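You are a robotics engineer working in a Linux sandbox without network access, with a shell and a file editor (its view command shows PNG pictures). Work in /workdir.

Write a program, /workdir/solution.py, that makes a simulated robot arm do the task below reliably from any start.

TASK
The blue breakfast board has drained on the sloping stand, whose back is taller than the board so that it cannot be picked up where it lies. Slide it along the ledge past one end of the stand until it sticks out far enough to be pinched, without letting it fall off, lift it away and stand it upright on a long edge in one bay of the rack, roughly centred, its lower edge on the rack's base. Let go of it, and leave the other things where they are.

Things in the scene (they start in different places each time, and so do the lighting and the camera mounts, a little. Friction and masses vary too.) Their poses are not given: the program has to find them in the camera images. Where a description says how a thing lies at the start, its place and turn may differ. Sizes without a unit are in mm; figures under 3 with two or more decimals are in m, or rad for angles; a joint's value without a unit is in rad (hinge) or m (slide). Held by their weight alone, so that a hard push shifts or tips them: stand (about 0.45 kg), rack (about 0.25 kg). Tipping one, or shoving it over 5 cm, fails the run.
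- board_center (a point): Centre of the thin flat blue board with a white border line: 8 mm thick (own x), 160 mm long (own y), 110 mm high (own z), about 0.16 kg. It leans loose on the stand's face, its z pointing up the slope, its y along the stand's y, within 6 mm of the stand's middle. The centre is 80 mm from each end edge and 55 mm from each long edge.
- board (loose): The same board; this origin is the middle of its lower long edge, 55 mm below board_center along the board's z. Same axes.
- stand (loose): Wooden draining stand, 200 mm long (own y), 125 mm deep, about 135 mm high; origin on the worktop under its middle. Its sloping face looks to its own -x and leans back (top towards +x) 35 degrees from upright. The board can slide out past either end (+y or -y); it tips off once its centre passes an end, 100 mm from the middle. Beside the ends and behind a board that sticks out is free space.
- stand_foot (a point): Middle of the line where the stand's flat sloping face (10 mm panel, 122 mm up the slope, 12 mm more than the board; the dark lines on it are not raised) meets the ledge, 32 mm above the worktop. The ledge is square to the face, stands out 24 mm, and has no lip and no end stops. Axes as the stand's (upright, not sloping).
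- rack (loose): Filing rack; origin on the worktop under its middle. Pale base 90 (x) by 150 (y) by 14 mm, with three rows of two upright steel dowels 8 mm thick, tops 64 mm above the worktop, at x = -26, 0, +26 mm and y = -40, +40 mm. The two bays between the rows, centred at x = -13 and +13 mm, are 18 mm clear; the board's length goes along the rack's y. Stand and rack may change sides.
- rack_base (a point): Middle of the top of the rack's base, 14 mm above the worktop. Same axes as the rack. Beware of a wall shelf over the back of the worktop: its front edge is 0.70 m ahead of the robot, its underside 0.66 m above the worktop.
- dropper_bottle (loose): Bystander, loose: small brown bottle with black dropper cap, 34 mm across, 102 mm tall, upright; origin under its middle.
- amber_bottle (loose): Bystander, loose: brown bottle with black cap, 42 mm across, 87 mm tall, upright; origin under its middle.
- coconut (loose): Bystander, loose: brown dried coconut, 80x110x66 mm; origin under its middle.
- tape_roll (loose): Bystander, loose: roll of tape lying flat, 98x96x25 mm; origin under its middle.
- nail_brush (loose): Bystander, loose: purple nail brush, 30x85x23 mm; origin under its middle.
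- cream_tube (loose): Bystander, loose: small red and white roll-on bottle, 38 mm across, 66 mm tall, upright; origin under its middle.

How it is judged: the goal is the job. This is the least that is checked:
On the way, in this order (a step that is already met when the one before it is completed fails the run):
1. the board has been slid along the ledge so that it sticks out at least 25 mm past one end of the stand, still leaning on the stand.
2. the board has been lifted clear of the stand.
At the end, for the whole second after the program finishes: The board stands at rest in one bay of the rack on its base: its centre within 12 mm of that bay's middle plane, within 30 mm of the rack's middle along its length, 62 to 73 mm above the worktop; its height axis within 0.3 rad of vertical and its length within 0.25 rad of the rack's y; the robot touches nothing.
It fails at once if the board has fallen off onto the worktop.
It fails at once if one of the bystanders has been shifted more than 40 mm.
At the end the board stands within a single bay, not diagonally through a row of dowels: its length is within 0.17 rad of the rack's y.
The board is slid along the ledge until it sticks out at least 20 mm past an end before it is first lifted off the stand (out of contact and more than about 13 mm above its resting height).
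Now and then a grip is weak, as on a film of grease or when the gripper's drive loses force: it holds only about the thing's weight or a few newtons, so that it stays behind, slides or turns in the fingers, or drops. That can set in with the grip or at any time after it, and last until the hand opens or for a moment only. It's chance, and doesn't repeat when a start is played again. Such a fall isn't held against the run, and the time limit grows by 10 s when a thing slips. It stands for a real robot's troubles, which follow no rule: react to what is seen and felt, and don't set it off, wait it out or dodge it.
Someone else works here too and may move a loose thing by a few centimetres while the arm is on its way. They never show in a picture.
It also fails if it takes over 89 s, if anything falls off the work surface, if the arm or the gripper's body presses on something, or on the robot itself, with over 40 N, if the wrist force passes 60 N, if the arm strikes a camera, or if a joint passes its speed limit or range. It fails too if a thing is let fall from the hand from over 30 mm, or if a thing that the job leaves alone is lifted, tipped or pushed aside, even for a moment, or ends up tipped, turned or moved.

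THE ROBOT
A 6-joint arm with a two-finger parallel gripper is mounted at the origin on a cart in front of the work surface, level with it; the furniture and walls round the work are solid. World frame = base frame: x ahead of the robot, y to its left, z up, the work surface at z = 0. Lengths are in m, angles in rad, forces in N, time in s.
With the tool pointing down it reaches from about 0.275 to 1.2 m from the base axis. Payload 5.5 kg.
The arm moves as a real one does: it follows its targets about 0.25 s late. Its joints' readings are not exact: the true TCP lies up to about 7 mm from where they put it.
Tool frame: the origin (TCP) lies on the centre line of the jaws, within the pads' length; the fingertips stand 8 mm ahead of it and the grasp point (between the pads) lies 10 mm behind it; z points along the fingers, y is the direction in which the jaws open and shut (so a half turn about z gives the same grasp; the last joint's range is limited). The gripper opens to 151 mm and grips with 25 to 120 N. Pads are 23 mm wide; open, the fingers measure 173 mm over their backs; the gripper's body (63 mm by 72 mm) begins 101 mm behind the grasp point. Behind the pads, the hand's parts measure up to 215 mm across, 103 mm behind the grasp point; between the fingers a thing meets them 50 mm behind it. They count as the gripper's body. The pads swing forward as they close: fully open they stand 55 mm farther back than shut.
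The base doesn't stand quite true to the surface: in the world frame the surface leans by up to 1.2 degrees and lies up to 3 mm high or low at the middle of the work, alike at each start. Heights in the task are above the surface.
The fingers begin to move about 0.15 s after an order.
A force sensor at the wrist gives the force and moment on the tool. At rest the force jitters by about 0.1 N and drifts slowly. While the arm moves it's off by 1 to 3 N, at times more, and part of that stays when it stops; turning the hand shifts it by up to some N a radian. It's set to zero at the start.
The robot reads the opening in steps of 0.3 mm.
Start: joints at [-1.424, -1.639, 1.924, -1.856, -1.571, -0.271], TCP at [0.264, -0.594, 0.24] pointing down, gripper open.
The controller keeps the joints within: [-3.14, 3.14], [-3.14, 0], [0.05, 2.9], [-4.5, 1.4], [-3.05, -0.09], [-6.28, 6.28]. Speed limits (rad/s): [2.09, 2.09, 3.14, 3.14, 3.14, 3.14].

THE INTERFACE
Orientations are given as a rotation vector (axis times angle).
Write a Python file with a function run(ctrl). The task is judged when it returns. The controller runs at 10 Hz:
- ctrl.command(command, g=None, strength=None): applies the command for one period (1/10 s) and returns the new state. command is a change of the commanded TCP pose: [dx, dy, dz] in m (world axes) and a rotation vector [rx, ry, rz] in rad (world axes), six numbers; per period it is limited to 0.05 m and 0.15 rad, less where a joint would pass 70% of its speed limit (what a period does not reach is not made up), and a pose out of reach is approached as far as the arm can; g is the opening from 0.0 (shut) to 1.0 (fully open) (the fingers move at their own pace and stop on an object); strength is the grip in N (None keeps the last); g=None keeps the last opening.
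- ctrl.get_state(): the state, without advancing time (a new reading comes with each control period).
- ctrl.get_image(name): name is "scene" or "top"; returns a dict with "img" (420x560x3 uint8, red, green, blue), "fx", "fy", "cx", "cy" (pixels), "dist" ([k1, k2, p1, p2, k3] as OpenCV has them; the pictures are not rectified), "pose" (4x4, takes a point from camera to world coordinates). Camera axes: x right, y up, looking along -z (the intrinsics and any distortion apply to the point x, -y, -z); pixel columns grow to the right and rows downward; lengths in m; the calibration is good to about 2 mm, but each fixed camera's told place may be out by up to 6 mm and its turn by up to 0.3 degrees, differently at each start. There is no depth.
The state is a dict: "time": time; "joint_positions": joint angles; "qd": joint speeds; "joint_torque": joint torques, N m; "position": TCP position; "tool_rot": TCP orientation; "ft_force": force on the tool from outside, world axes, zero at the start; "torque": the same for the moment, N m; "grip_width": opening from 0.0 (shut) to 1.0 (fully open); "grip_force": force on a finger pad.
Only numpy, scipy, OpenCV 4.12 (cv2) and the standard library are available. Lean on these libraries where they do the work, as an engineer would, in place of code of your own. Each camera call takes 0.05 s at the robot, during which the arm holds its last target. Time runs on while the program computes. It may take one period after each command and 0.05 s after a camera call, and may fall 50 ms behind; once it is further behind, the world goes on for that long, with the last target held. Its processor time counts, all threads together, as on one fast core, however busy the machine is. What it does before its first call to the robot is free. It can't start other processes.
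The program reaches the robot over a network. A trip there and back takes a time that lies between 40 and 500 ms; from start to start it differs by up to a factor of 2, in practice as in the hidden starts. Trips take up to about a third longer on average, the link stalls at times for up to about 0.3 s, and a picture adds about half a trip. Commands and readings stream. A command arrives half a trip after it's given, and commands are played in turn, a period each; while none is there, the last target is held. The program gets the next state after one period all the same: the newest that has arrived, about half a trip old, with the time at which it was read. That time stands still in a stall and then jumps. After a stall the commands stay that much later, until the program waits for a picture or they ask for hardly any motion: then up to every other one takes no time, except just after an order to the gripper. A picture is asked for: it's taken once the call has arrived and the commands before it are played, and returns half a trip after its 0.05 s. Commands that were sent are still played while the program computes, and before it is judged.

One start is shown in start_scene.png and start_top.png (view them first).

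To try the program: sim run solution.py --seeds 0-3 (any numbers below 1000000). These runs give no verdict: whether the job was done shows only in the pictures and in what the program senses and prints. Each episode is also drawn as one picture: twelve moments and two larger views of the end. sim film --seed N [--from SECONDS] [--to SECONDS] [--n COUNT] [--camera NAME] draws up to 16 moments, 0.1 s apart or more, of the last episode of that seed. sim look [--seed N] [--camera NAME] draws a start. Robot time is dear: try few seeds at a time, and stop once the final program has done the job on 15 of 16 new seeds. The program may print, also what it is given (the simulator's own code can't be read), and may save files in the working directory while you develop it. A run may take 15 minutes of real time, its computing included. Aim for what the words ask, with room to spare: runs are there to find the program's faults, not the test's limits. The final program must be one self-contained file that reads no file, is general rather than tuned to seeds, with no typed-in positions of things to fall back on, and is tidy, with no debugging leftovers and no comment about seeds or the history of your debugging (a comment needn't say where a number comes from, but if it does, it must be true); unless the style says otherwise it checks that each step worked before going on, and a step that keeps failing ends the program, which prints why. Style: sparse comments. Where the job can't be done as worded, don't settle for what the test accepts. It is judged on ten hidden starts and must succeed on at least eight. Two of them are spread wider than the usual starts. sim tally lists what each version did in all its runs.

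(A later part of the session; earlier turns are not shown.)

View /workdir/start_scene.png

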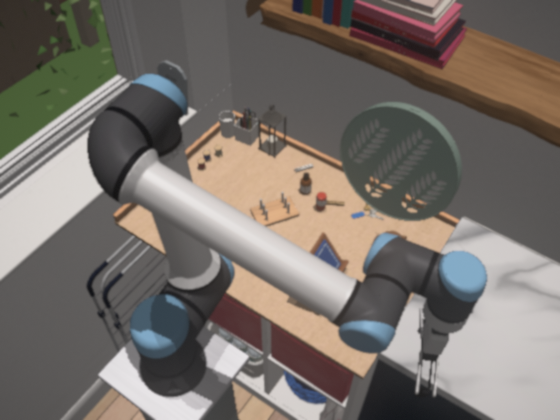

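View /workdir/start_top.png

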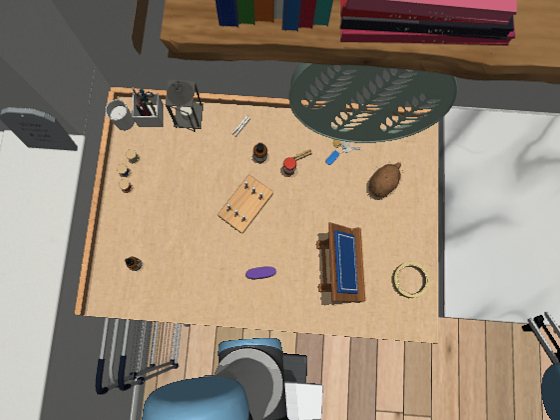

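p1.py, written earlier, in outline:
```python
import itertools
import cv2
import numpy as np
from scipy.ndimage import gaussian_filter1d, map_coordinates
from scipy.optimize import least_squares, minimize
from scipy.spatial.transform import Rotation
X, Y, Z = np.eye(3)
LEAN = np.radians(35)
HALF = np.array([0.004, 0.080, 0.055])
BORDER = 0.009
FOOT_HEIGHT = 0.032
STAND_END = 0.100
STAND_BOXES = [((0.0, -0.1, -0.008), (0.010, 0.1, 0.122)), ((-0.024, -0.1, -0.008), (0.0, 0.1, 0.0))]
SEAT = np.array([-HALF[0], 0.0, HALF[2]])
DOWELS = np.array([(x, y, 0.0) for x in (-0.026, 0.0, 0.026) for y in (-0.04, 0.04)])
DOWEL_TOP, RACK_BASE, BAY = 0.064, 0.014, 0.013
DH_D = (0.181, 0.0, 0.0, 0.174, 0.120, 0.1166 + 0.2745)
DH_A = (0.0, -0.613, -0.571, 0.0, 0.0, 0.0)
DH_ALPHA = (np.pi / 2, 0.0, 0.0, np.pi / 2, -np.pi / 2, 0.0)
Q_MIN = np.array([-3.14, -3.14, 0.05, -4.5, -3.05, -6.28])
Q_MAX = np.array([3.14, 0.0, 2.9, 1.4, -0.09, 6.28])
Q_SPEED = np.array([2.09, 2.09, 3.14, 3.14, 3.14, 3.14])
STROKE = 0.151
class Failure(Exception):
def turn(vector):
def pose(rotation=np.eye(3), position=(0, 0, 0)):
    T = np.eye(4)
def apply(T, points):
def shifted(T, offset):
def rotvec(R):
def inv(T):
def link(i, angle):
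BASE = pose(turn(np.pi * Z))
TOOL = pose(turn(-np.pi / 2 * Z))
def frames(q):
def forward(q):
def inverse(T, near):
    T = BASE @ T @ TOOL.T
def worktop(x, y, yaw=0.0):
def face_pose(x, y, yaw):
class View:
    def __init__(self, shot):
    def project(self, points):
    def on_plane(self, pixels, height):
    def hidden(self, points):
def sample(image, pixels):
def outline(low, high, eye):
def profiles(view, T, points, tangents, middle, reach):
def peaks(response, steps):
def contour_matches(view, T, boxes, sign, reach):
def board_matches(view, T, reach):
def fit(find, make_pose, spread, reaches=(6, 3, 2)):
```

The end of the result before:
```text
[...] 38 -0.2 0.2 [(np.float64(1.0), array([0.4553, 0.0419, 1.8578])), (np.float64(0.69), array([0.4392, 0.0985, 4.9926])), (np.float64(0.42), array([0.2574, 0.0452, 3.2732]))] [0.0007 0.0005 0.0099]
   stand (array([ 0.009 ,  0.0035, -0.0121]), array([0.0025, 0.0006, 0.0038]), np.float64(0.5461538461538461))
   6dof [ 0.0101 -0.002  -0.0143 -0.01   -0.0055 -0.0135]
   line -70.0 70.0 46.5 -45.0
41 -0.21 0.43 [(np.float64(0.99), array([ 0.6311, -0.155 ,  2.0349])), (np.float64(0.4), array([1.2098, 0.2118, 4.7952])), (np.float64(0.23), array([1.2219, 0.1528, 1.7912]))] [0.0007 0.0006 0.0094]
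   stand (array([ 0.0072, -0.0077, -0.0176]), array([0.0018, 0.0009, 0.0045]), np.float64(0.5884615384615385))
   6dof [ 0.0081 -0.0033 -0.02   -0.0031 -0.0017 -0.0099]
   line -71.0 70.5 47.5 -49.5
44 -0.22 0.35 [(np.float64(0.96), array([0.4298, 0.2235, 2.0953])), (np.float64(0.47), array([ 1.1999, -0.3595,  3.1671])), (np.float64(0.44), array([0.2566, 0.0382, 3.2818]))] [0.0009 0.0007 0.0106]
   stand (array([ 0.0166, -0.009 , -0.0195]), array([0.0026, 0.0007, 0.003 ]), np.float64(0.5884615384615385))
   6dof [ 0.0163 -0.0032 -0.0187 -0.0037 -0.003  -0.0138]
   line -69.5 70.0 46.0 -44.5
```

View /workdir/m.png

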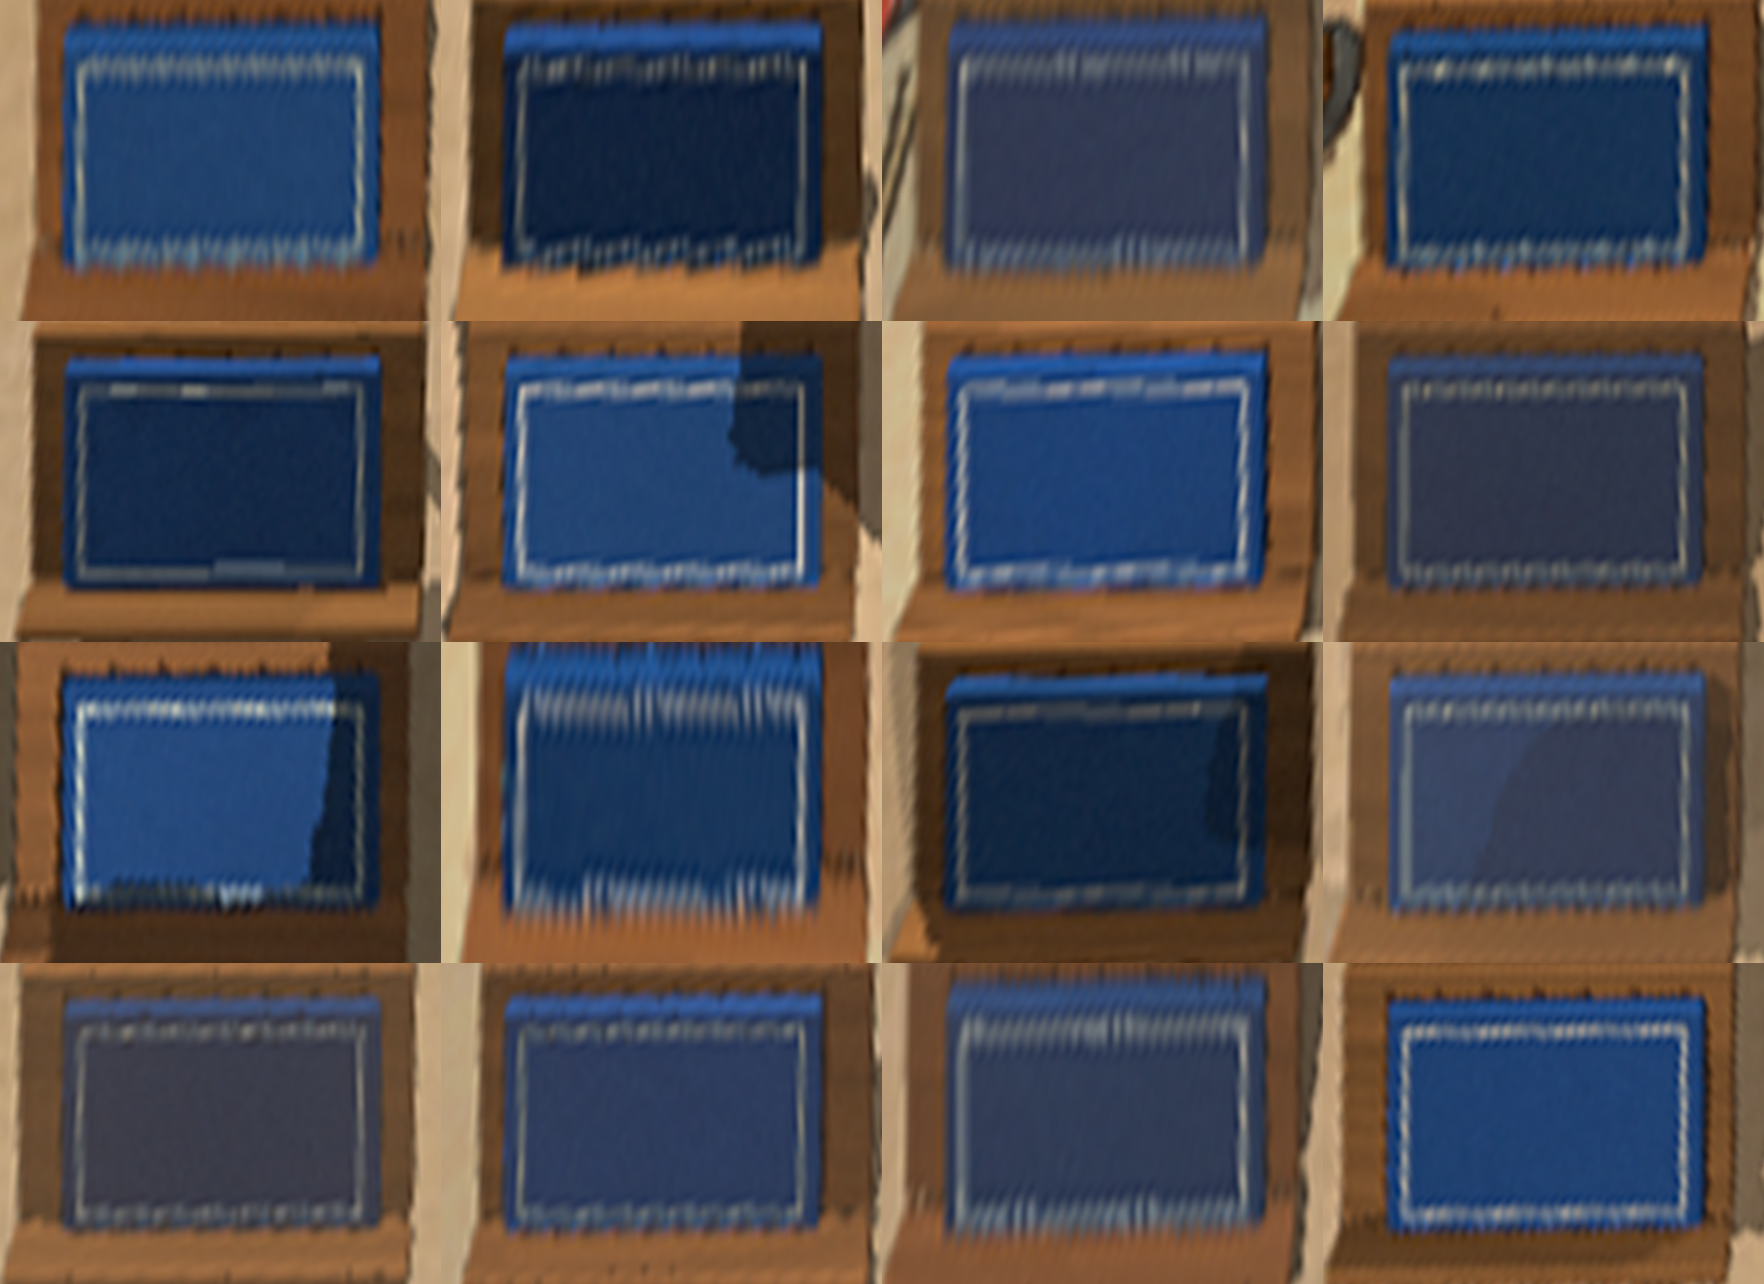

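```bash
cd /workdir; cat > p2.py <<'E'


# ---------------------------------------------------------------- motion

def line(q, goal):
    """Joint angles along a straight tool path, or None if the arm cannot follow it."""
    start = forward(q)
    shift, spin = goal[:3, 3] - start[:3, 3], rotvec(goal[:3, :3] @ start[:3, :3].T)
    count = int(max(np.linalg.norm(shift) / 0.02, np.linalg.norm(spin) / 0.1)) + 1
    path = []
    for share in np.linspace(0, 1, count + 1)[1:]:
        q = inverse(pose(turn(share * spin) @ start[:3, :3], start[:3, 3] + share * shift), q)
        if q is None:
            return None
        path.append(q)
    return path


def swing(q, goal):
    count = int(abs(goal - q).max() / 0.1) + 1
    return list(np.linspace(q, goal, count + 1)[1:])


class Arm:
    def __init__(self, ctrl):
        self.ctrl = ctrl
        self.state = ctrl.get_state()
        self.q = np.array(self.state["joint_positions"])
        self.target = forward(self.q)

    def measured(self):
        return forward(self.state["joint_positions"])

    def step(self, q=None, **grip):
        command = np.zeros(6)
        if q is not None:
            goal = forward(q)
            command = np.append(goal[:3, 3] - self.target[:3, 3], rotvec(goal[:3, :3] @ self.target[:3, :3].T))
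            self.q, self.target = q, goal
        self.state = self.ctrl.command(command, **grip)

    def timed(self, path, speed, ramp=4):
        path = np.array([self.q] + path)
        poses = np.array([forward(q) for q in path])
        spins = Rotation.from_matrix(poses[:, :3, :3])
        periods = 10 * np.max([np.linalg.norm(np.diff(poses[:, :3, 3], axis=0), axis=1) / speed,
                               (spins[1:] * spins[:-1].inv()).magnitude() / min(1.2, 4 * speed),
                               (abs(np.diff(path, axis=0)) / (0.55 * Q_SPEED)).max(1)], axis=0)
        clock = np.append(0, np.cumsum(periods + 1e-6))
        count = int(np.ceil(clock[-1]))
        ticks = np.arange(2 - ramp, count + ramp) * clock[-1] / count
        return np.array([np.convolve(np.interp(ticks, clock, joint), np.ones(ramp) / ramp, "valid")
                         for joint in path.T]).T

    def follow(self, path, speed, ramp=4):
        for q in self.timed(path, speed, ramp):
            self.step(q)

    def path_through(self, goals):
        path = [self.q]
        for goal in goals:
            piece = line(path[-1], goal)
            if piece is None:
                raise Failure("a pose is out of the arm's reach")
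            path += piece
        return path[1:]

    def move(self, *goals, speed=0.15, ramp=4):
        self.follow(self.path_through(goals), speed, ramp)

    def settle(self):
        for _ in range(25):
            if abs(self.state["qd"]).max() < 0.008 and abs(self.state["joint_positions"] - self.q).max() < 0.002:
                break
            self.step()
E
cat > e1.py <<'E'

import pickle
np.set_printoptions(precision=4,suppress=True,linewidth=160)
class Log:
    def __init__(s,c): s.c=c; s.rows=[]; s.shots=[]; s.tag=''; s.arm=None
    def get_state(s): return s.c.get_state()
    def command(s,*a,**k):
        st=s.c.command(*a,**k); s.rows.append((s.tag,st,s.arm.target.copy())); return st
    def get_image(s,n):
        d=s.c.get_image(n); s.shots.append((s.tag,n,d,s.arm.q.copy())); return d
def run(ctrl):
    L=Log(ctrl); arm=L.arm=Arm(L)
    try: go(L,arm)
    finally: pickle.dump((L.rows,L.shots),open('/workdir/d/log.pkl','wb'))
def go(L,arm):
    def snap(t):
        arm.settle(); L.tag=t; L.get_image('top'); L.get_image('scene')
    F=face_pose(0.4906,-0.1384,1.9332)
    arm.step(g=0.0,strength=40)
    def tool(z,y): return np.c_[np.cross(y,z),y,z]
    a=np.radians(30)
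    Rl=tool(np.array([np.cos(a),0,-np.sin(a)]),np.array([np.sin(a),0,np.cos(a)]))
    if (F[:3,:3]@Rl)[:,1]@arm.target[:3,1]<0: Rl=Rl*[-1,-1,1]
    lead=0.008*Rl[:,2]+0.011*np.array([np.sin(a),0,np.cos(a)])
    tip=lambda p: F@pose(Rl,np.array(p)-lead)
    L.tag='go'
    arm.follow(swing(arm.q,inverse(tip((-0.1,0,0.15)),arm.q)),0.4)
    arm.move(tip((-0.025,0,0.05))); snap('hover')
    for v in (0.01,0.005):
        L.tag='rest'
        for i in range(8): arm.step()
        f0=arm.state['ft_force']; L.tag=f'touch{v}'
        for q in arm.timed(arm.path_through([tip((0.004,0,0.05))]),v,2):
            arm.step(q)
            if -(arm.state['ft_force']-f0)@F[:3,0]>1.5: break
        L.tag='stop'
        for i in range(8): arm.step()
        snap('touched')
        L.tag='back'
        arm.move(shifted(arm.target,-0.012*F[:3,0]),speed=0.05); arm.settle()
    arm.move(tip((-0.1,0,0.15)))
    for x,y in ((0.36,-0.2),(0.68,-0.15),(0.66,0.28),(0.38,0.2)):
        L.tag='go'
        R=tool(-Z,np.array([0,1.,0]))
        if R[:,1]@arm.target[:3,1]<0: R=R*[-1,-1,1]
        arm.move(pose(R,(x,y,0.22)),speed=0.35); arm.move(pose(R,(x,y,0.03)),speed=0.25); snap('low')
        f0=arm.state['ft_force']; L.tag='table'
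        for q in arm.timed(arm.path_through([pose(R,(x,y,-0.006))]),0.006,2):
            arm.step(q)
            if (arm.state['ft_force']-f0)[2]>2: break
        print(x,y,arm.state['position'])
        L.tag='up'
        arm.move(shifted(arm.target,0.005*Z),ramp=1); arm.move(pose(R,(x,y,0.22)),speed=0.3)
E
cat > t2.py <<'E'
from p1 import *
import pickle
v=View(pickle.load(open(f'd/s1.pkl','rb'))['top'])
im=cv2.resize(cv2.merge([v.blue,v.green,v.red]).astype(np.uint8),None,fx=2,fy=2)
for x in np.arange(0.2,1.0,0.1):
  for y in np.arange(-.5,.61,.1):
    p=(v.project([x,y,0])*2).astype(int); cv2.circle(im,p,2,(0,0,255),-1)
    if abs(y)<.01 or abs(x-.3)<.01: cv2.putText(im,f'{x:.1f},{y:.1f}',p,0,.4,(0,0,0))
for x,y in ((0.36,-0.2),(0.68,-0.15),(0.66,0.28),(0.38,0.2)): cv2.circle(im,(v.project([x,y,0])*2).astype(int),8,(0,255,0),2)
cv2.imwrite('m.png',im)
E
python3 t2.py
```

View /workdir/m.png

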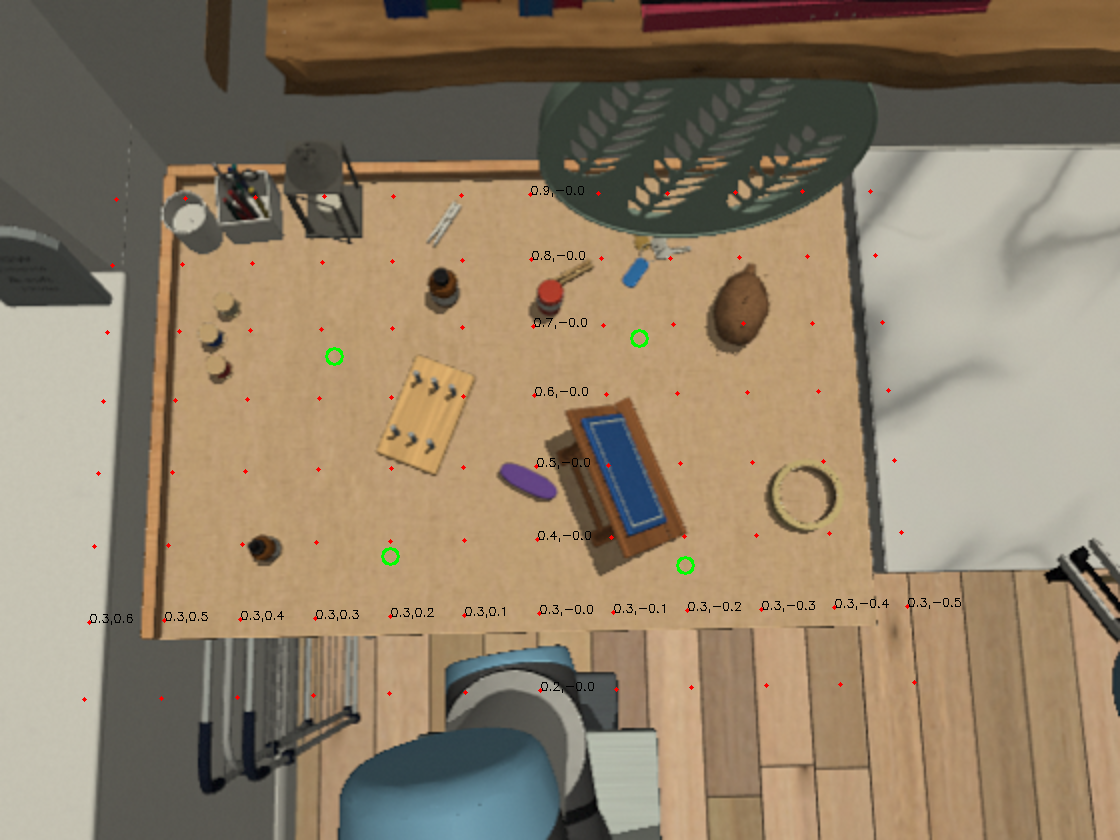

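```bash
cd /workdir; sed -i 's/((0.36,-0.2),(0.68,-0.15),(0.66,0.28),(0.38,0.2))/((0.35,-0.3),(0.61,-0.24),(0.61,0.3),(0.38,0.2))/; s/(x,y,0.22)/(x,y,0.18)/g' e1.py; cat p1.py p2.py e1.py > x.py; sim run x.py --seeds 1; python3 - <<'E'
import pickle,numpy as np,cv2
from p1 import *
np.set_printoptions(precision=2,suppress=True,linewidth=200)
rows,shots=pickle.load(open('d/log.pkl','rb'))
for t,s,T in rows[:190]:
    print(t,round(s['time'],2),(s['position']-T[:3,3])*1000,(s['position']-forward(s['joint_positions'])[:3,3])*1000,'F',s['ft_force'],s['torque'],round(s['grip_width'],3),round(s['grip_force'],1),round(abs(s['qd']).max(),3))
cv2.imwrite('m.png',np.vstack([np.hstack([shots[i+j][2]['img'][...,::-1] for j in (0,1)]) for i in (0,6,8,10,12)]))
E
```

View /workdir/m.png

```text
seed 1: stopped at 30.20 s: the force at the wrist passed 60 N (30.2 s)
  peaks (forces smoothed over 0.04 s; joint_speed as a share of its limit): {'wrist_N': 61.14, 'joint_speed': 0.22}
  printed:
    0.35 -0.3 [ 0.35   -0.3002  0.0115]
seed 1 drawn, picture: /workdir/pics/film_17_1.png
1 run
 0.0 [ 0.   -0.   -0.66] [ 0.   -0.   -0.66] F [0. 0. 0.] [0.01 0.   0.  ] 0.999 0.0 0.001
go 0.05 [-7.21 -5.95  0.38] [ 0.    0.   -0.66] F [-0.01  0.    0.06] [ 0. -0. -0.] 0.999 0.0 0.002
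go 0.17 [-21.41 -18.2    2.52] [ 0.   -0.   -0.66] F [ 0.02 -0.04 -0.11] [ 0.  0. -0.] 0.999 0.0 0.001
go 0.28 [-42.   -37.28   5.52] [-0.   -0.   -0.66] F [-0.06 -0.05 -0.17] [ 0.01  0.   -0.  ] 0.999 0.0 0.001
go 0.38 [-67.28 -63.44   9.09] [ 0.    0.   -0.66] F [-0.98 -0.43 -0.41] [-0.05  0.09 -0.  ] 0.947 0.0 0.042
go 0.47 [-88.37 -88.92  11.95] [ 0.    0.   -0.66] F [-0.78  0.04  0.56] [-0.11  0.14 -0.  ] 0.868 0.0 0.123
go 0.56 [-104.48 -112.98   13.92] [ 0.    0.01 -0.66] F [0.07 0.25 1.01] [-0.15  0.16  0.  ] 0.768 0.0 0.193
go 0.66 [-113.88 -133.85   14.87] [ 0.    0.02 -0.66] F [-0.72 -0.54 -0.68] [-0.24  0.21  0.  ] 0.64 0.0 0.324
go 0.72 [-121.93 -155.91   15.54] [ 0.01  0.02 -0.66] F [-0.41 -0.28 -3.  ] [-0.16  0.02 -0.  ] 0.553 0.0 0.399
go 0.85 [-116.44 -166.92   14.25] [ 0.01  0.04 -0.66] F [-1.42 -1.26 -0.8 ] [-0.31  0.12 -0.  ] 0.418 0.0 0.463
go 0.94 [-112.72 -180.78   13.15] [ 0.01  0.05 -0.66] F [-1.09  0.52 -0.36] [-0.36  0.09  0.  ] 0.322 0.0 0.531
go 1.04 [-104.03 -190.     11.37] [ 0.01  0.07 -0.66] F [-0.72 -0.79  2.23] [-0.43  0.04 -0.  ] 0.215 0.0 0.582
go 1.11 [-100.34 -206.6    10.2 ] [ 0.01  0.09 -0.66] F [-1.22  0.33 -1.12] [-0.47  0.01  0.  ] 0.144 0.0 0.604
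go 1.26 [ -78.27 -197.21    6.68] [ 0.    0.11 -0.65] F [ 0.44  1.24 -0.51] [-0.59 -0.04 -0.01] 0.002 0.0 0.631
go 1.38 [ -63.22 -195.77    4.14] [-0.01  0.14 -0.65] F [1.78 1.36 0.94] [-0.69 -0.08 -0.01] 0.0 0.0 0.641
go 1.43 [ -58.04 -206.29    2.9 ] [-0.01  0.15 -0.65] F [ 3.72  1.38 -1.26] [-0.74 -0.09 -0.01] 0.0 0.0 0.645
go 1.58 [ -36.45 -170.63    0.32] [-0.02  0.18 -0.64] F [-0.14  2.16 -1.99] [-0.88 -0.18 -0.02] 0.0 0.0 0.653
go 1.68 [ -26.06 -147.74   -0.78] [-0.03  0.2  -0.63] F [-1.63  1.34  0.44] [-0.96 -0.22 -0.02] 0.0 0.0 0.656
go 1.76 [ -17.74 -118.39    2.15] [-0.05  0.21 -0.63] F [-0.88  0.17 -0.13] [-0.99 -0.3  -0.03] 0.0 0.0 0.655
go 1.88 [ -9.1  -79.12   8.87] [-0.06  0.23 -0.62] F [0.94 2.58 2.5 ] [-0.96 -0.4  -0.05] 0.0 0.0 0.582
go 1.97 [ -4.8 -52.8  19.4] [-0.07  0.24 -0.61] F [0.59 3.5  0.52] [-0.97 -0.46 -0.05] 0.0 0.0 0.481
go 2.08 [ -1.85 -29.27  33.52] [-0.08  0.25 -0.61] F [ 1.73  2.05 -0.2 ] [-0.97 -0.48 -0.06] 0.0 0.0 0.331
go 2.15 [ -0.69 -18.6   47.14] [-0.09  0.25 -0.6 ] F [ 0.75  3.18 -0.38] [-1.01 -0.49 -0.04] 0.0 0.0 0.22
go 2.26 [ 0.19 -9.76 58.74] [-0.09  0.26 -0.6 ] F [1.63 2.14 0.45] [-1.09 -0.48 -0.02] 0.0 0.0 0.109
go 2.33 [ 0.58 -6.73 69.23] [-0.1   0.26 -0.6 ] F [0.27 0.85 0.81] [-1.14 -0.48 -0.01] 0.0 0.0 0.082
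go 2.48 [ 0.92 -3.93 71.99] [-0.1   0.26 -0.6 ] F [0.24 0.59 0.03] [-1.18 -0.47 -0.  ] 0.0 0.0 0.181
go 2.56 [ 1.03 -3.36 76.75] [-0.1   0.26 -0.6 ] F [ 0.39  1.55 -0.5 ] [-1.21 -0.49  0.01] 0.0 0.0 0.218
go 2.65 [ 1.22 -3.08 75.93] [-0.1   0.26 -0.6 ] F [0.63 0.93 1.13] [-1.22 -0.49 -0.  ] 0.0 0.0 0.243
go 2.77 [ 1.25 -2.67 66.39] [-0.1   0.26 -0.6 ] F [-0.35  0.65  1.3 ] [-1.24 -0.49  0.01] 0.0 0.0 0.261
go 2.88 [ 1.17 -2.33 56.26] [-0.1   0.26 -0.6 ] F [ 0.04  1.39 -0.07] [-1.24 -0.49  0.  ] 0.0 0.0 0.269
go 2.98 [ 1.03 -1.86 42.56] [-0.1   0.26 -0.6 ] F [-0.96  0.61 -0.25] [-1.26 -0.5  -0.  ] 0.0 0.0 0.269
go 3.03 [ 0.88 -1.57 34.78] [-0.1   0.26 -0.6 ] F [ 0.92  0.25 -0.2 ] [-1.26 -0.51  0.01] 0.0 0.0 0.258
go 3.12 [ 0.65 -1.14 23.74] [-0.1   0.26 -0.6 ] F [0.45 0.12 0.21] [-1.28 -0.49  0.01] 0.0 0.0 0.222
go 3.21 [ 0.46 -0.79 15.43] [-0.1   0.26 -0.6 ] F [ 1.18  0.24 -1.82] [-1.28 -0.5  -0.  ] 0.0 0.0 0.18
go 3.38 [ 0.08 -0.19  4.83] [-0.1   0.26 -0.6 ] F [-0.15  0.65 -0.61] [-1.27 -0.5   0.01] 0.0 0.0 0.081
go 3.48 [ 0.02 -0.08  1.85] [-0.1   0.26 -0.6 ] F [ 0.5   0.83 -0.13] [-1.25 -0.49  0.  ] 0.0 0.0 0.04
go 3.56 [-0.   -0.03  0.77] [-0.1   0.26 -0.6 ] F [ 0.4   0.85 -0.45] [-1.25 -0.5   0.01] 0.0 0.0 0.022
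go 3.67 [-0.02 -0.01 -0.07] [-0.1   0.26 -0.6 ] F [ 0.39  0.79 -0.26] [-1.25 -0.49  0.01] 0.0 0.0 0.01
go 3.77 [-0.01  0.01 -0.38] [-0.1   0.26 -0.6 ] F [ 0.5   1.04 -0.32] [-1.25 -0.48  0.01] 0.0 0.0 0.005
rest 4.8 [-0.01  0.   -0.66] [-0.1   0.26 -0.6 ] F [ 0.41  1.21 -0.3 ] [-1.24 -0.48  0.  ] 0.0 0.0 0.001
rest 4.88 [-0.    0.   -0.66] [-0.1   0.26 -0.6 ] F [ 0.28  1.07 -0.49] [-1.24 -0.48  0.01] 0.0 0.0 0.001
rest 4.98 [-0.    0.01 -0.66] [-0.1   0.26 -0.6 ] F [ 0.19  0.89 -0.29] [-1.24 -0.49  0.01] 0.0 0.0 0.001
rest 5.08 [-0.01  0.01 -0.65] [-0.1   0.26 -0.6 ] F [ 0.27  1.22 -0.32] [-1.25 -0.49  0.  ] 0.0 0.0 0.001
rest 5.2 [-0.02  0.   -0.67] [-0.1   0.26 -0.6 ] F [ 0.31  1.13 -0.38] [-1.25 -0.49  0.02] 0.0 0.0 0.001
rest 5.3 [ 0.01 -0.01 -0.65] [-0.1   0.26 -0.6 ] F [ 0.35  1.02 -0.34] [-1.24 -0.48  0.01] 0.0 0.0 0.001
rest 5.39 [-0.01 -0.01 -0.65] [-0.1   0.26 -0.6 ] F [ 0.27  1.12 -0.35] [-1.24 -0.49  0.01] 0.0 0.0 0.001
rest 5.49 [-0.01 -0.   -0.65] [-0.1   0.26 -0.6 ] F [ 0.42  1.07 -0.4 ] [-1.24 -0.48  0.  ] 0.0 0.0 0.001
touch0.01 5.59 [ 0.14 -0.38 -0.36] [-0.1   0.26 -0.6 ] F [ 0.36  1.11 -0.33] [-1.24 -0.48  0.01] 0.0 0.0 0.001
touch0.01 5.68 [ 0.4  -1.1   0.18] [-0.1   0.26 -0.6 ] F [ 0.31  1.03 -0.33] [-1.24 -0.48  0.01] 0.0 0.0 0.001
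touch0.01 5.79 [ 0.69 -1.85  0.74] [-0.1   0.26 -0.6 ] F [ 0.24  1.02 -0.36] [-1.24 -0.48  0.01] 0.0 0.0 0.002
touch0.01 5.88 [ 0.97 -2.59  1.29] [-0.1   0.26 -0.6 ] F [ 0.26  1.09 -0.33] [-1.25 -0.49  0.  ] 0.0 0.0 0.001
touch0.01 6.0 [ 1.19 -3.17  1.73] [-0.1   0.26 -0.6 ] F [-0.15  0.75 -0.12] [-1.24 -0.49  0.01] 0.0 0.0 0.006
touch0.01 6.09 [ 1.34 -3.62  2.05] [-0.1   0.26 -0.6 ] F [ 0.35  1.1  -0.17] [-1.25 -0.48  0.01] 0.0 0.0 0.009
touch0.01 6.2 [ 1.41 -3.78  2.18] [-0.1   0.26 -0.6 ] F [-0.12  1.15 -0.04] [-1.25 -0.48  0.02] 0.0 0.0 0.013
touch0.01 6.3 [ 1.46 -3.88  2.27] [-0.1   0.26 -0.6 ] F [-0.02  0.88 -0.37] [-1.25 -0.48  0.01] 0.0 0.0 0.015
touch0.01 6.38 [ 1.51 -4.07  2.38] [-0.1   0.26 -0.6 ] F [-0.36  0.85 -0.28] [-1.24 -0.49 -0.  ] 0.0 0.0 0.015
touch0.01 6.5 [ 1.5  -3.97  2.31] [-0.1   0.26 -0.6 ] F [ 0.25  0.48 -0.27] [-1.25 -0.49  0.01] 0.0 0.0 0.015
touch0.01 6.56 [ 1.61 -4.27  2.55] [-0.1   0.26 -0.6 ] F [0.32 0.91 0.  ] [-1.25 -0.49  0.  ] 0.0 0.0 0.016
touch0.01 6.69 [ 1.54 -4.03  2.36] [-0.1   0.26 -0.6 ] F [0.1  0.51 0.48] [-1.24 -0.49  0.01] 0.0 0.0 0.016
touch0.01 6.79 [ 1.54 -4.05  2.37] [-0.1   0.26 -0.6 ] F [ 0.27  0.65 -0.18] [-1.24 -0.49  0.  ] 0.0 0.0 0.015
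touch0.01 6.88 [ 1.73 -4.33  2.56] [-0.1   0.26 -0.6 ] F [ 0.27 -1.48  6.02] [-1.09 -0.03  0.19] 0.0 2.7 0.011
stop 6.98 [ 1.74 -3.92  2.35] [-0.1   0.26 -0.6 ] F [-0.13 -3.04 13.37] [-0.37  0.58  0.35] 0.0 5.3 0.011
stop 7.1 [ 1.76 -3.43  2.15] [-0.1   0.26 -0.6 ] F [-0.78 -4.79 22.33] [0.52 1.35 0.54] 0.0 8.4 0.012
stop 7.18 [ 1.78 -3.09  2.01] [-0.1   0.26 -0.6 ] F [-1.69 -6.01 28.6 ] [1.18 1.98 0.72] 0.0 10.7 0.01
stop 7.3 [ 1.82 -2.7   1.86] [-0.1   0.26 -0.6 ] F [-2.38 -7.85 37.08] [2.05 2.78 0.94] 0.0 13.6 0.011
stop 7.39 [ 1.83 -2.43  1.77] [-0.1   0.26 -0.6 ] F [-2.89 -8.63 41.82] [2.52 3.23 1.06] 0.0 15.2 0.007
stop 7.49 [ 1.85 -2.28  1.74] [-0.1   0.26 -0.6 ] F [-3.23 -8.91 44.49] [2.77 3.5  1.14] 0.0 16.1 0.003
stop 7.58 [ 1.88 -2.22  1.72] [-0.1   0.26 -0.6 ] F [-3.48 -9.14 45.68] [2.89 3.62 1.18] 0.0 16.5 0.002
stop 7.67 [ 1.88 -2.18  1.71] [-0.1   0.26 -0.6 ] F [-3.41 -9.24 46.25] [2.96 3.69 1.19] 0.0 16.7 0.001
stop 7.78 [ 1.87 -2.16  1.69] [-0.1   0.26 -0.6 ] F [-3.39 -9.22 46.68] [3.   3.72 1.2 ] 0.0 16.8 0.002
stop 7.86 [ 1.87 -2.13  1.69] [-0.1   0.26 -0.6 ] F [-3.37 -9.35 46.72] [3.   3.74 1.2 ] 0.0 16.9 0.001
stop 8.0 [ 1.89 -2.16  1.71] [-0.1   0.26 -0.6 ] F [-3.49 -9.25 47.01] [3.02 3.76 1.21] 0.0 16.9 0.001
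stop 8.1 [ 1.87 -2.14  1.69] [-0.1   0.26 -0.6 ] F [-3.49 -9.36 47.  ] [3.   3.77 1.22] 0.0 16.9 0.001
stop 8.15 [ 1.88 -2.15  1.7 ] [-0.1   0.26 -0.6 ] F [-3.5 -9.3 47. ] [3.01 3.76 1.22] 0.0 16.9 0.002
stop 8.23 [ 1.91 -2.16  1.71] [-0.1   0.26 -0.6 ] F [-3.42 -9.26 46.84] [3.01 3.76 1.22] 0.0 16.9 0.001
stop 8.38 [ 1.87 -2.14  1.69] [-0.1   0.26 -0.6 ] F [-3.57 -9.3  46.96] [3.01 3.76 1.21] 0.0 16.9 0.001
stop 8.5 [ 1.89 -2.15  1.69] [-0.1   0.26 -0.6 ] F [-3.31 -9.29 47.  ] [3.01 3.77 1.21] 0.0 16.9 0.001
stop 8.58 [ 1.9  -2.14  1.7 ] [-0.1   0.26 -0.6 ] F [-3.53 -9.31 46.95] [3.01 3.76 1.21] 0.0 16.9 0.001
stop 8.68 [ 1.86 -2.12  1.69] [-0.1   0.26 -0.6 ] F [-3.51 -9.3  46.95] [3.01 3.76 1.22] 0.0 16.9 0.001
stop 8.8 [ 1.89 -2.15  1.7 ] [-0.1   0.26 -0.6 ] F [-3.58 -9.33 46.85] [3.01 3.76 1.22] 0.0 16.9 0.001
stop 8.87 [ 1.88 -2.12  1.69] [-0.1   0.26 -0.6 ] F [-3.57 -9.32 47.06] [3.01 3.76 1.22] 0.0 16.9 0.001
stop 8.99 [ 1.87 -2.13  1.69] [-0.1   0.26 -0.6 ] F [-3.48 -9.22 46.93] [3.02 3.76 1.21] 0.0 16.9 0.001
stop 9.08 [ 1.88 -2.13  1.69] [-0.1   0.26 -0.6 ] F [-3.53 -9.3  46.93] [3.01 3.76 1.22] 0.0 16.9 0.001
stop 9.18 [ 1.87 -2.13  1.69] [-0.1   0.26 -0.6 ] F [-3.4  -9.37 47.02] [3.01 3.76 1.22] 0.0 16.9 0.001
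stop 9.28 [ 1.88 -2.14  1.69] [-0.1   0.26 -0.6 ] F [-3.43 -9.23 46.96] [3.01 3.76 1.22] 0.0 16.9 0.001
stop 9.4 [ 1.89 -2.15  1.71] [-0.1   0.26 -0.6 ] F [-3.46 -9.33 46.91] [3.01 3.76 1.23] 0.0 16.9 0.002
stop 9.49 [ 1.88 -2.14  1.69] [-0.1   0.26 -0.6 ] F [-3.52 -9.22 46.95] [3.02 3.76 1.22] 0.0 16.9 0.002
stop 9.59 [ 1.89 -2.15  1.7 ] [-0.1   0.26 -0.6 ] F [-3.47 -9.33 46.97] [3.02 3.76 1.22] 0.0 16.9 0.001
stop 9.69 [ 1.88 -2.16  1.7 ] [-0.1   0.26 -0.6 ] F [-3.41 -9.26 46.97] [3.01 3.76 1.21] 0.0 16.9 0.0
stop 9.8 [ 1.88 -2.15  1.7 ] [-0.1   0.26 -0.6 ] F [-3.58 -9.33 47.05] [3.01 3.76 1.21] 0.0 16.9 0.001
stop 9.87 [ 1.88 -2.13  1.7 ] [-0.1   0.26 -0.6 ] F [-3.48 -9.4  46.96] [3.01 3.75 1.22] 0.0 16.9 0.001
stop 9.97 [ 1.89 -2.14  1.71] [-0.1   0.26 -0.6 ] F [-3.48 -9.22 46.96] [3.01 3.76 1.22] 0.0 16.9 0.001
stop 10.1 [ 1.89 -2.14  1.69] [-0.1   0.26 -0.6 ] F [-3.6  -9.26 46.88] [3.01 3.76 1.21] 0.0 16.9 0.001
stop 10.2 [ 1.89 -2.16  1.7 ] [-0.1   0.26 -0.6 ] F [-3.44 -9.4  47.04] [3.02 3.76 1.22] 0.0 16.9 0.001
back 11.28 [ 1.57 -1.37  1.12] [-0.1   0.26 -0.6 ] F [-3.39 -9.39 47.04] [3.01 3.76 1.22] 0.0 16.9 0.001
back 11.39 [ 1.01  0.14 -0.01] [-0.1   0.26 -0.6 ] F [-3.35 -9.32 46.96] [3.01 3.76 1.21] 0.0 16.9 0.001
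back 11.5 [ 0.12  2.44 -1.74] [-0.1   0.26 -0.6 ] F [-3.45 -9.29 46.88] [3.01 3.75 1.22] 0.0 16.9 0.001
back 11.58 [-0.75  4.67 -3.42] [-0.1   0.26 -0.6 ] F [-3.08 -8.56 44.85] [2.93 3.53 1.12] 0.0 16.0 0.004
back 11.69 [-1.31  6.1  -4.6 ] [-0.1   0.26 -0.6 ] F [ 2.34 -4.65 19.26] [ 0.47  0.04 -0.06] 0.0 7.6 0.014
back 11.78 [-1.86  6.84 -5.39] [-0.1   0.26 -0.6 ] F [ 2.49 -0.38  9.96] [ 0.16 -0.68 -0.34] 0.0 4.0 0.023
back 11.87 [-2.13  6.4  -5.3 ] [-0.1   0.26 -0.6 ] F [-0.03  0.29  0.15] [-1.24 -0.53 -0.02] 0.0 0.1 0.026
back 11.95 [-2.06  5.5  -4.76] [-0.1   0.26 -0.6 ] F [0.43 0.2  0.15] [-1.24 -0.48 -0.  ] 0.0 0.0 0.032
back 12.03 [-1.57  4.16 -3.78] [-0.1   0.26 -0.6 ] F [0.76 0.16 0.07] [-1.25 -0.49  0.  ] 0.0 0.0 0.036
back 12.18 [-0.75  2.03 -2.2 ] [-0.1   0.26 -0.6 ] F [0.15 0.53 0.05] [-1.25 -0.49  0.01] 0.0 0.0 0.026
back 12.24 [-0.46  1.29 -1.63] [-0.1   0.26 -0.6 ] F [0.2  0.7  0.37] [-1.25 -0.48 -0.  ] 0.0 0.0 0.019
back 12.34 [-0.23  0.63 -1.15] [-0.1   0.26 -0.6 ] F [0.44 0.28 0.07] [-1.25 -0.5   0.  ] 0.0 0.0 0.01
back 12.48 [-0.06  0.22 -0.82] [-0.1   0.26 -0.6 ] F [-0.04  0.55  0.39] [-1.25 -0.5  -0.  ] 0.0 0.0 0.004
rest 12.59 [-0.03  0.08 -0.71] [-0.1   0.26 -0.6 ] F [0.22 0.88 0.38] [-1.25 -0.49  0.  ] 0.0 0.0 0.002
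rest 12.69 [-0.03  0.05 -0.71] [-0.1   0.26 -0.6 ] F [-0.    0.78  0.6 ] [-1.25 -0.49  0.01] 0.0 0.0 0.001
rest 12.79 [-0.01  0.02 -0.68] [-0.1   0.26 -0.6 ] F [0.01 0.78 0.49] [-1.24 -0.49  0.  ] 0.0 0.0 0.001
rest 12.87 [-0.01  0.   -0.66] [-0.1   0.26 -0.6 ] F [0.06 0.68 0.37] [-1.24 -0.5   0.01] 0.0 0.0 0.001
rest 12.97 [-0.   -0.01 -0.65] [-0.1   0.26 -0.6 ] F [0.15 0.62 0.35] [-1.24 -0.49  0.  ] 0.0 0.0 0.001
rest 13.08 [-0.01 -0.01 -0.66] [-0.1   0.26 -0.6 ] F [0.02 0.71 0.46] [-1.24 -0.49  0.  ] 0.0 0.0 0.001
rest 13.18 [-0.01  0.01 -0.66] [-0.1   0.26 -0.6 ] F [0.04 0.7  0.36] [-1.24 -0.5   0.  ] 0.0 0.0 0.001
rest 13.3 [-0.   -0.   -0.66] [-0.1   0.26 -0.6 ] F [-0.03  0.77  0.51] [-1.24 -0.49  0.  ] 0.0 0.0 0.001
touch0.005 13.37 [ 0.06 -0.17 -0.5 ] [-0.1   0.26 -0.6 ] F [0.18 0.71 0.5 ] [-1.24 -0.5   0.01] 0.0 0.0 0.001
touch0.005 13.47 [ 0.22 -0.58 -0.21] [-0.1   0.26 -0.6 ] F [0.14 0.67 0.52] [-1.24 -0.49 -0.  ] 0.0 0.0 0.001
touch0.005 13.57 [ 0.36 -0.95  0.07] [-0.1   0.26 -0.6 ] F [0.06 0.68 0.44] [-1.24 -0.5  -0.  ] 0.0 0.0 0.001
touch0.005 13.68 [ 0.5  -1.34  0.36] [-0.1   0.26 -0.6 ] F [0.14 0.71 0.35] [-1.24 -0.49  0.  ] 0.0 0.0 0.002
touch0.005 13.8 [ 0.62 -1.62  0.58] [-0.1   0.26 -0.6 ] F [0.16 0.63 0.37] [-1.25 -0.5   0.  ] 0.0 0.0 0.003
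touch0.005 13.88 [ 0.72 -1.87  0.78] [-0.1   0.26 -0.6 ] F [0.2  0.59 0.32] [-1.25 -0.49 -0.  ] 0.0 0.0 0.004
touch0.005 13.99 [ 0.75 -2.01  0.85] [-0.1   0.26 -0.6 ] F [0.31 0.72 0.26] [-1.25 -0.49  0.  ] 0.0 0.0 0.007
touch0.005 14.08 [ 0.77 -2.07  0.9 ] [-0.1   0.26 -0.6 ] F [0.28 0.79 0.36] [-1.23 -0.49  0.  ] 0.0 0.0 0.007
touch0.005 14.19 [ 0.77 -2.09  0.91] [-0.1   0.26 -0.6 ] F [0.46 0.61 0.7 ] [-1.25 -0.49  0.01] 0.0 0.0 0.008
touch0.005 14.3 [ 0.78 -2.08  0.91] [-0.1   0.26 -0.6 ] F [0.17 0.73 0.23] [-1.24 -0.49  0.01] 0.0 0.0 0.007
touch0.005 14.39 [ 0.8  -2.11  0.93] [-0.1   0.26 -0.6 ] F [0.02 0.64 0.24] [-1.24 -0.49 -0.01] 0.0 0.0 0.008
touch0.005 14.46 [ 0.84 -2.25  1.03] [-0.1   0.26 -0.6 ] F [-0.1   1.   -0.17] [-1.25 -0.49 -0.01] 0.0 0.0 0.007
touch0.005 14.53 [ 0.88 -2.36  1.12] [-0.1   0.26 -0.6 ] F [-0.17  0.86 -0.03] [-1.24 -0.49  0.01] 0.0 0.0 0.009
touch0.005 14.65 [ 0.85 -2.26  1.05] [-0.1   0.26 -0.6 ] F [0.17 0.61 0.12] [-1.24 -0.49  0.01] 0.0 0.0 0.008
touch0.005 14.72 [ 0.88 -2.37  1.12] [-0.1   0.26 -0.6 ] F [0.15 0.74 0.11] [-1.24 -0.49  0.01] 0.0 0.0 0.009
touch0.005 14.88 [ 0.83 -2.19  0.98] [-0.1   0.26 -0.6 ] F [0.32 0.69 0.22] [-1.25 -0.48  0.  ] 0.0 0.0 0.008
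touch0.005 14.98 [ 0.81 -2.15  0.96] [-0.1   0.26 -0.6 ] F [0.2  0.7  0.25] [-1.25 -0.49  0.  ] 0.0 0.0 0.009
touch0.005 15.08 [ 0.82 -2.15  0.95] [-0.1   0.26 -0.6 ] F [0.22 0.4  0.2 ] [-1.24 -0.49  0.  ] 0.0 0.0 0.008
touch0.005 15.19 [ 0.8  -2.13  0.94] [-0.1   0.26 -0.6 ] F [ 0.02  0.29 -0.11] [-1.24 -0.49  0.  ] 0.0 0.0 0.009
touch0.005 15.29 [ 0.82 -2.12  0.94] [-0.1   0.26 -0.6 ] F [ 0.02  0.57 -0.15] [-1.26 -0.48  0.  ] 0.0 0.0 0.009
touch0.005 15.4 [ 0.8  -2.09  0.91] [-0.1   0.26 -0.6 ] F [0.42 0.45 0.02] [-1.25 -0.49  0.  ] 0.0 0.0 0.008
touch0.005 15.47 [ 0.86 -2.22  1.02] [-0.1   0.26 -0.6 ] F [0.25 0.24 0.  ] [-1.25 -0.49 -0.  ] 0.0 0.0 0.008
touch0.005 15.53 [ 0.89 -2.34  1.09] [-0.1   0.26 -0.6 ] F [ 0.21  0.49 -0.06] [-1.24 -0.48  0.  ] 0.0 0.0 0.008
touch0.005 15.68 [ 0.98 -2.43  1.13] [-0.1   0.26 -0.6 ] F [-0.21 -1.85  4.3 ] [-1.27 -0.11  0.17] 0.0 2.0 0.006
stop 15.78 [ 1.   -2.23  1.03] [-0.1   0.26 -0.6 ] F [-0.25 -2.29  7.55] [-0.9   0.17  0.24] 0.0 3.4 0.007
stop 15.84 [ 1.01 -2.07  0.97] [-0.1   0.26 -0.6 ] F [-0.54 -2.97 10.18] [-0.65  0.37  0.29] 0.0 4.2 0.006
stop 15.97 [ 1.02 -1.77  0.83] [-0.1   0.26 -0.6 ] F [-0.91 -3.85 15.36] [-0.15  0.8   0.4 ] 0.0 6.0 0.006
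stop 16.09 [ 1.03 -1.54  0.72] [-0.1   0.26 -0.6 ] F [-1.45 -4.84 19.68] [0.28 1.17 0.49] 0.0 7.6 0.004
stop 16.18 [ 1.05 -1.4   0.67] [-0.1   0.26 -0.6 ] F [-1.55 -4.95 22.1 ] [0.52 1.39 0.55] 0.0 8.4 0.003
stop 16.26 [ 1.04 -1.31  0.64] [-0.1   0.26 -0.6 ] F [-1.58 -5.28 23.25] [0.63 1.5  0.58] 0.0 8.8 0.002
stop 16.4 [ 1.07 -1.26  0.63] [-0.1   0.26 -0.6 ] F [-1.66 -5.55 24.18] [0.73 1.61 0.61] 0.0 9.1 0.001
stop 16.48 [ 1.06 -1.24  0.62] [-0.1   0.26 -0.6 ] F [-1.84 -5.66 24.52] [0.75 1.64 0.63] 0.0 9.2 0.001
stop 16.56 [ 1.04 -1.23  0.61] [-0.1   0.26 -0.6 ] F [-1.8  -5.55 24.37] [0.77 1.65 0.63] 0.0 9.2 0.001
stop 16.68 [ 1.04 -1.23  0.6 ] [-0.1   0.26 -0.6 ] F [-1.81 -5.55 24.68] [0.78 1.67 0.63] 0.0 9.3 0.001
stop 16.75 [ 1.06 -1.22  0.62] [-0.1   0.26 -0.6 ] F [-1.94 -5.53 24.84] [0.77 1.66 0.64] 0.0 9.3 0.001
stop 16.88 [ 1.04 -1.23  0.62] [-0.1   0.26 -0.6 ] F [-1.91 -5.65 24.72] [0.77 1.67 0.64] 0.0 9.3 0.001
stop 16.99 [ 1.06 -1.21  0.61] [-0.1   0.26 -0.6 ] F [-1.84 -5.62 24.67] [0.77 1.67 0.64] 0.0 9.3 0.003
stop 17.07 [ 1.06 -1.23  0.62] [-0.1   0.26 -0.6 ] F [-1.84 -5.71 24.64] [0.77 1.67 0.64] 0.0 9.3 0.001
stop 17.2 [ 1.04 -1.22  0.62] [-0.1   0.26 -0.6 ] F [-1.8  -5.67 24.73] [0.78 1.67 0.64] 0.0 9.3 0.001
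stop 17.29 [ 1.06 -1.24  0.62] [-0.1   0.26 -0.6 ] F [-1.84 -5.66 24.69] [0.78 1.67 0.63] 0.0 9.3 0.003
stop 17.35 [ 1.05 -1.22  0.62] [-0.1   0.26 -0.6 ] F [-1.88 -5.56 24.64] [0.78 1.67 0.64] 0.0 9.3 0.002
stop 17.43 [ 1.06 -1.21  0.6 ] [-0.1   0.26 -0.6 ] F [-1.87 -5.6  24.66] [0.77 1.68 0.64] 0.0 9.3 0.001
stop 17.57 [ 1.05 -1.22  0.62] [-0.1   0.26 -0.6 ] F [-1.95 -5.6  24.76] [0.77 1.67 0.64] 0.0 9.3 0.001
stop 17.7 [ 1.07 -1.24  0.63] [-0.1   0.26 -0.6 ] F [-1.83 -5.54 24.77] [0.78 1.67 0.64] 0.0 9.3 0.002
stop 17.76 [ 1.05 -1.24  0.61] [-0.1   0.26 -0.6 ] F [-1.83 -5.55 24.76] [0.77 1.67 0.64] 0.0 9.3 0.001
stop 17.88 [ 1.04 -1.22  0.6 ] [-0.1   0.26 -0.6 ] F [-1.84 -5.61 24.87] [0.78 1.67 0.64] 0.0 9.3 0.001
stop 17.98 [ 1.03 -1.22  0.6 ] [-0.1   0.26 -0.6 ] F [-1.9  -5.6  24.83] [0.78 1.68 0.64] 0.0 9.3 0.001
stop 18.06 [ 1.05 -1.22  0.62] [-0.1   0.26 -0.6 ] F [-1.74 -5.54 24.83] [0.78 1.67 0.65] 0.0 9.3 0.001
stop 18.18 [ 1.05 -1.23  0.61] [-0.1   0.26 -0.6 ] F [-1.93 -5.56 24.91] [0.77 1.67 0.64] 0.0 9.3 0.001
stop 18.29 [ 1.06 -1.22  0.62] [-0.1   0.26 -0.6 ] F [-1.88 -5.62 24.72] [0.78 1.67 0.63] 0.0 9.3 0.001
stop 18.35 [ 1.04 -1.22  0.61] [-0.1   0.26 -0.6 ] F [-1.75 -5.6  24.81] [0.78 1.67 0.63] 0.0 9.3 0.001
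stop 18.48 [ 1.03 -1.22  0.62] [-0.1   0.26 -0.6 ] F [-1.89 -5.59 24.82] [0.78 1.67 0.64] 0.0 9.3 0.001
stop 18.59 [ 1.04 -1.22  0.61] [-0.1   0.26 -0.6 ] F [-1.9  -5.53 24.81] [0.78 1.68 0.64] 0.0 9.3 0.001
stop 18.69 [ 1.05 -1.21  0.61] [-0.1   0.26 -0.6 ] F [-1.73 -5.58 24.73] [0.78 1.68 0.63] 0.0 9.3 0.001
stop 18.78 [ 1.05 -1.24  0.61] [-0.1   0.26 -0.6 ] F [-1.96 -5.58 24.8 ] [0.78 1.67 0.64] 0.0 9.3 0.001
stop 18.87 [ 1.05 -1.21  0.61] [-0.1   0.26 -0.6 ] F [-1.79 -5.67 24.85] [0.76 1.67 0.64] 0.0 9.3 0.002
stop 18.93 [ 1.06 -1.22  0.62] [-0.1   0.26 -0.6 ] F [-1.81 -5.57 24.81] [0.77 1.68 0.64] 0.0 9.3 0.001
back 20.05 [ 0.78 -0.47  0.06] [-0.1   0.26 -0.6 ] F [-1.95 -5.61 24.83] [0.77 1.67 0.64] 0.0 9.3 0.001
back 20.16 [ 0.16  1.07 -1.1 ] [-0.1   0.26 -0.6 ] F [-1.91 -5.54 24.76] [0.77 1.68 0.64] 0.0 9.3 0.001
back 20.22 [-0.71  3.36 -2.82] [-0.1   0.26 -0.6 ] F [-1.9  -5.52 24.8 ] [0.78 1.66 0.64] 0.0 9.3 0.002
back 20.36 [-1.58  5.62 -4.51] [-0.1   0.26 -0.6 ] F [-1.9  -4.91 23.08] [0.72 1.5  0.58] 0.0 8.6 0.005
back 20.46 [-2.13  6.97 -5.53] [-0.1   0.26 -0.6 ] F [-0.73 -2.24 16.18] [0.55 0.79 0.27] 0.0 5.7 0.012
back 20.56 [-2.55  7.44 -6.1 ] [-0.1   0.26 -0.6 ] F [ 0.41 -0.07  0.3 ] [-1.22 -0.64 -0.08] 0.0 0.2 0.022
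back 20.59 [-2.62  7.2  -5.97] [-0.1   0.26 -0.6 ] F [-0.17 -0.02 -0.13] [-1.23 -0.47 -0.  ] 0.0 0.0 0.026
back 20.77 [-1.65  4.4  -3.95] [-0.1   0.26 -0.6 ] F [-0.07  0.08  0.18] [-1.25 -0.48  0.  ] 0.0 0.0 0.04
back 20.85 [-1.11  3.01 -2.91] [-0.1   0.26 -0.6 ] F [-0.03 -0.   -0.11] [-1.26 -0.49 -0.  ] 0.0 0.0 0.031
back 20.96 [-0.6   1.64 -1.89] [-0.1   0.26 -0.6 ] F [ 0.1   0.47 -0.27] [-1.25 -0.48  0.01] 0.0 0.0 0.022
back 21.04 [-0.34  0.94 -1.37] [-0.1   0.26 -0.6 ] F [0.15 0.38 0.17] [-1.26 -0.5  -0.  ] 0.0 0.0 0.016
back 21.15 [-0.13  0.41 -1.  ] [-0.1   0.26 -0.6 ] F [ 0.38  0.29 -0.4 ] [-1.26 -0.49 -0.  ] 0.0 0.0 0.008
back 21.24 [-0.15  0.39 -4.29] [-0.1   0.26 -0.6 ] F [ 0.54  0.22 -0.18] [-1.25 -0.49 -0.01] 0.0 0.0 0.004
back 21.33 [ -0.31   0.61 -11.14] [-0.1   0.26 -0.6 ] F [ 0.43  0.51 -0.06] [-1.24 -0.49  0.01] 0.0 0.0 0.002
back 21.43 [ -0.5    0.99 -21.49] [-0.1   0.26 -0.6 ] F [ 0.47  0.43 -0.04] [-1.24 -0.49 -0.01] 0.0 0.0 0.002
back 21.56 [ -0.69   1.46 -35.36] [-0.1   0.26 -0.6 ] F [ 0.36  0.37 -0.22] [-1.25 -0.5   0.  ] 0.0 0.0 0.008
back 21.66 [ -0.89   1.94 -48.35] [-0.1   0.26 -0.6 ] F [ 0.3   0.6  -0.23] [-1.27 -0.5  -0.  ] 0.0 0.0 0.038
back 21.75 [ -1.04   2.33 -59.69] [-0.1   0.26 -0.6 ] F [ 0.28  0.18 -0.54] [-1.28 -0.5   0.  ] 0.0 0.0 0.083
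Traceback (most recent call last):
  File "<stdin>", line 7, in <module>
IndexError: list index out of range
```

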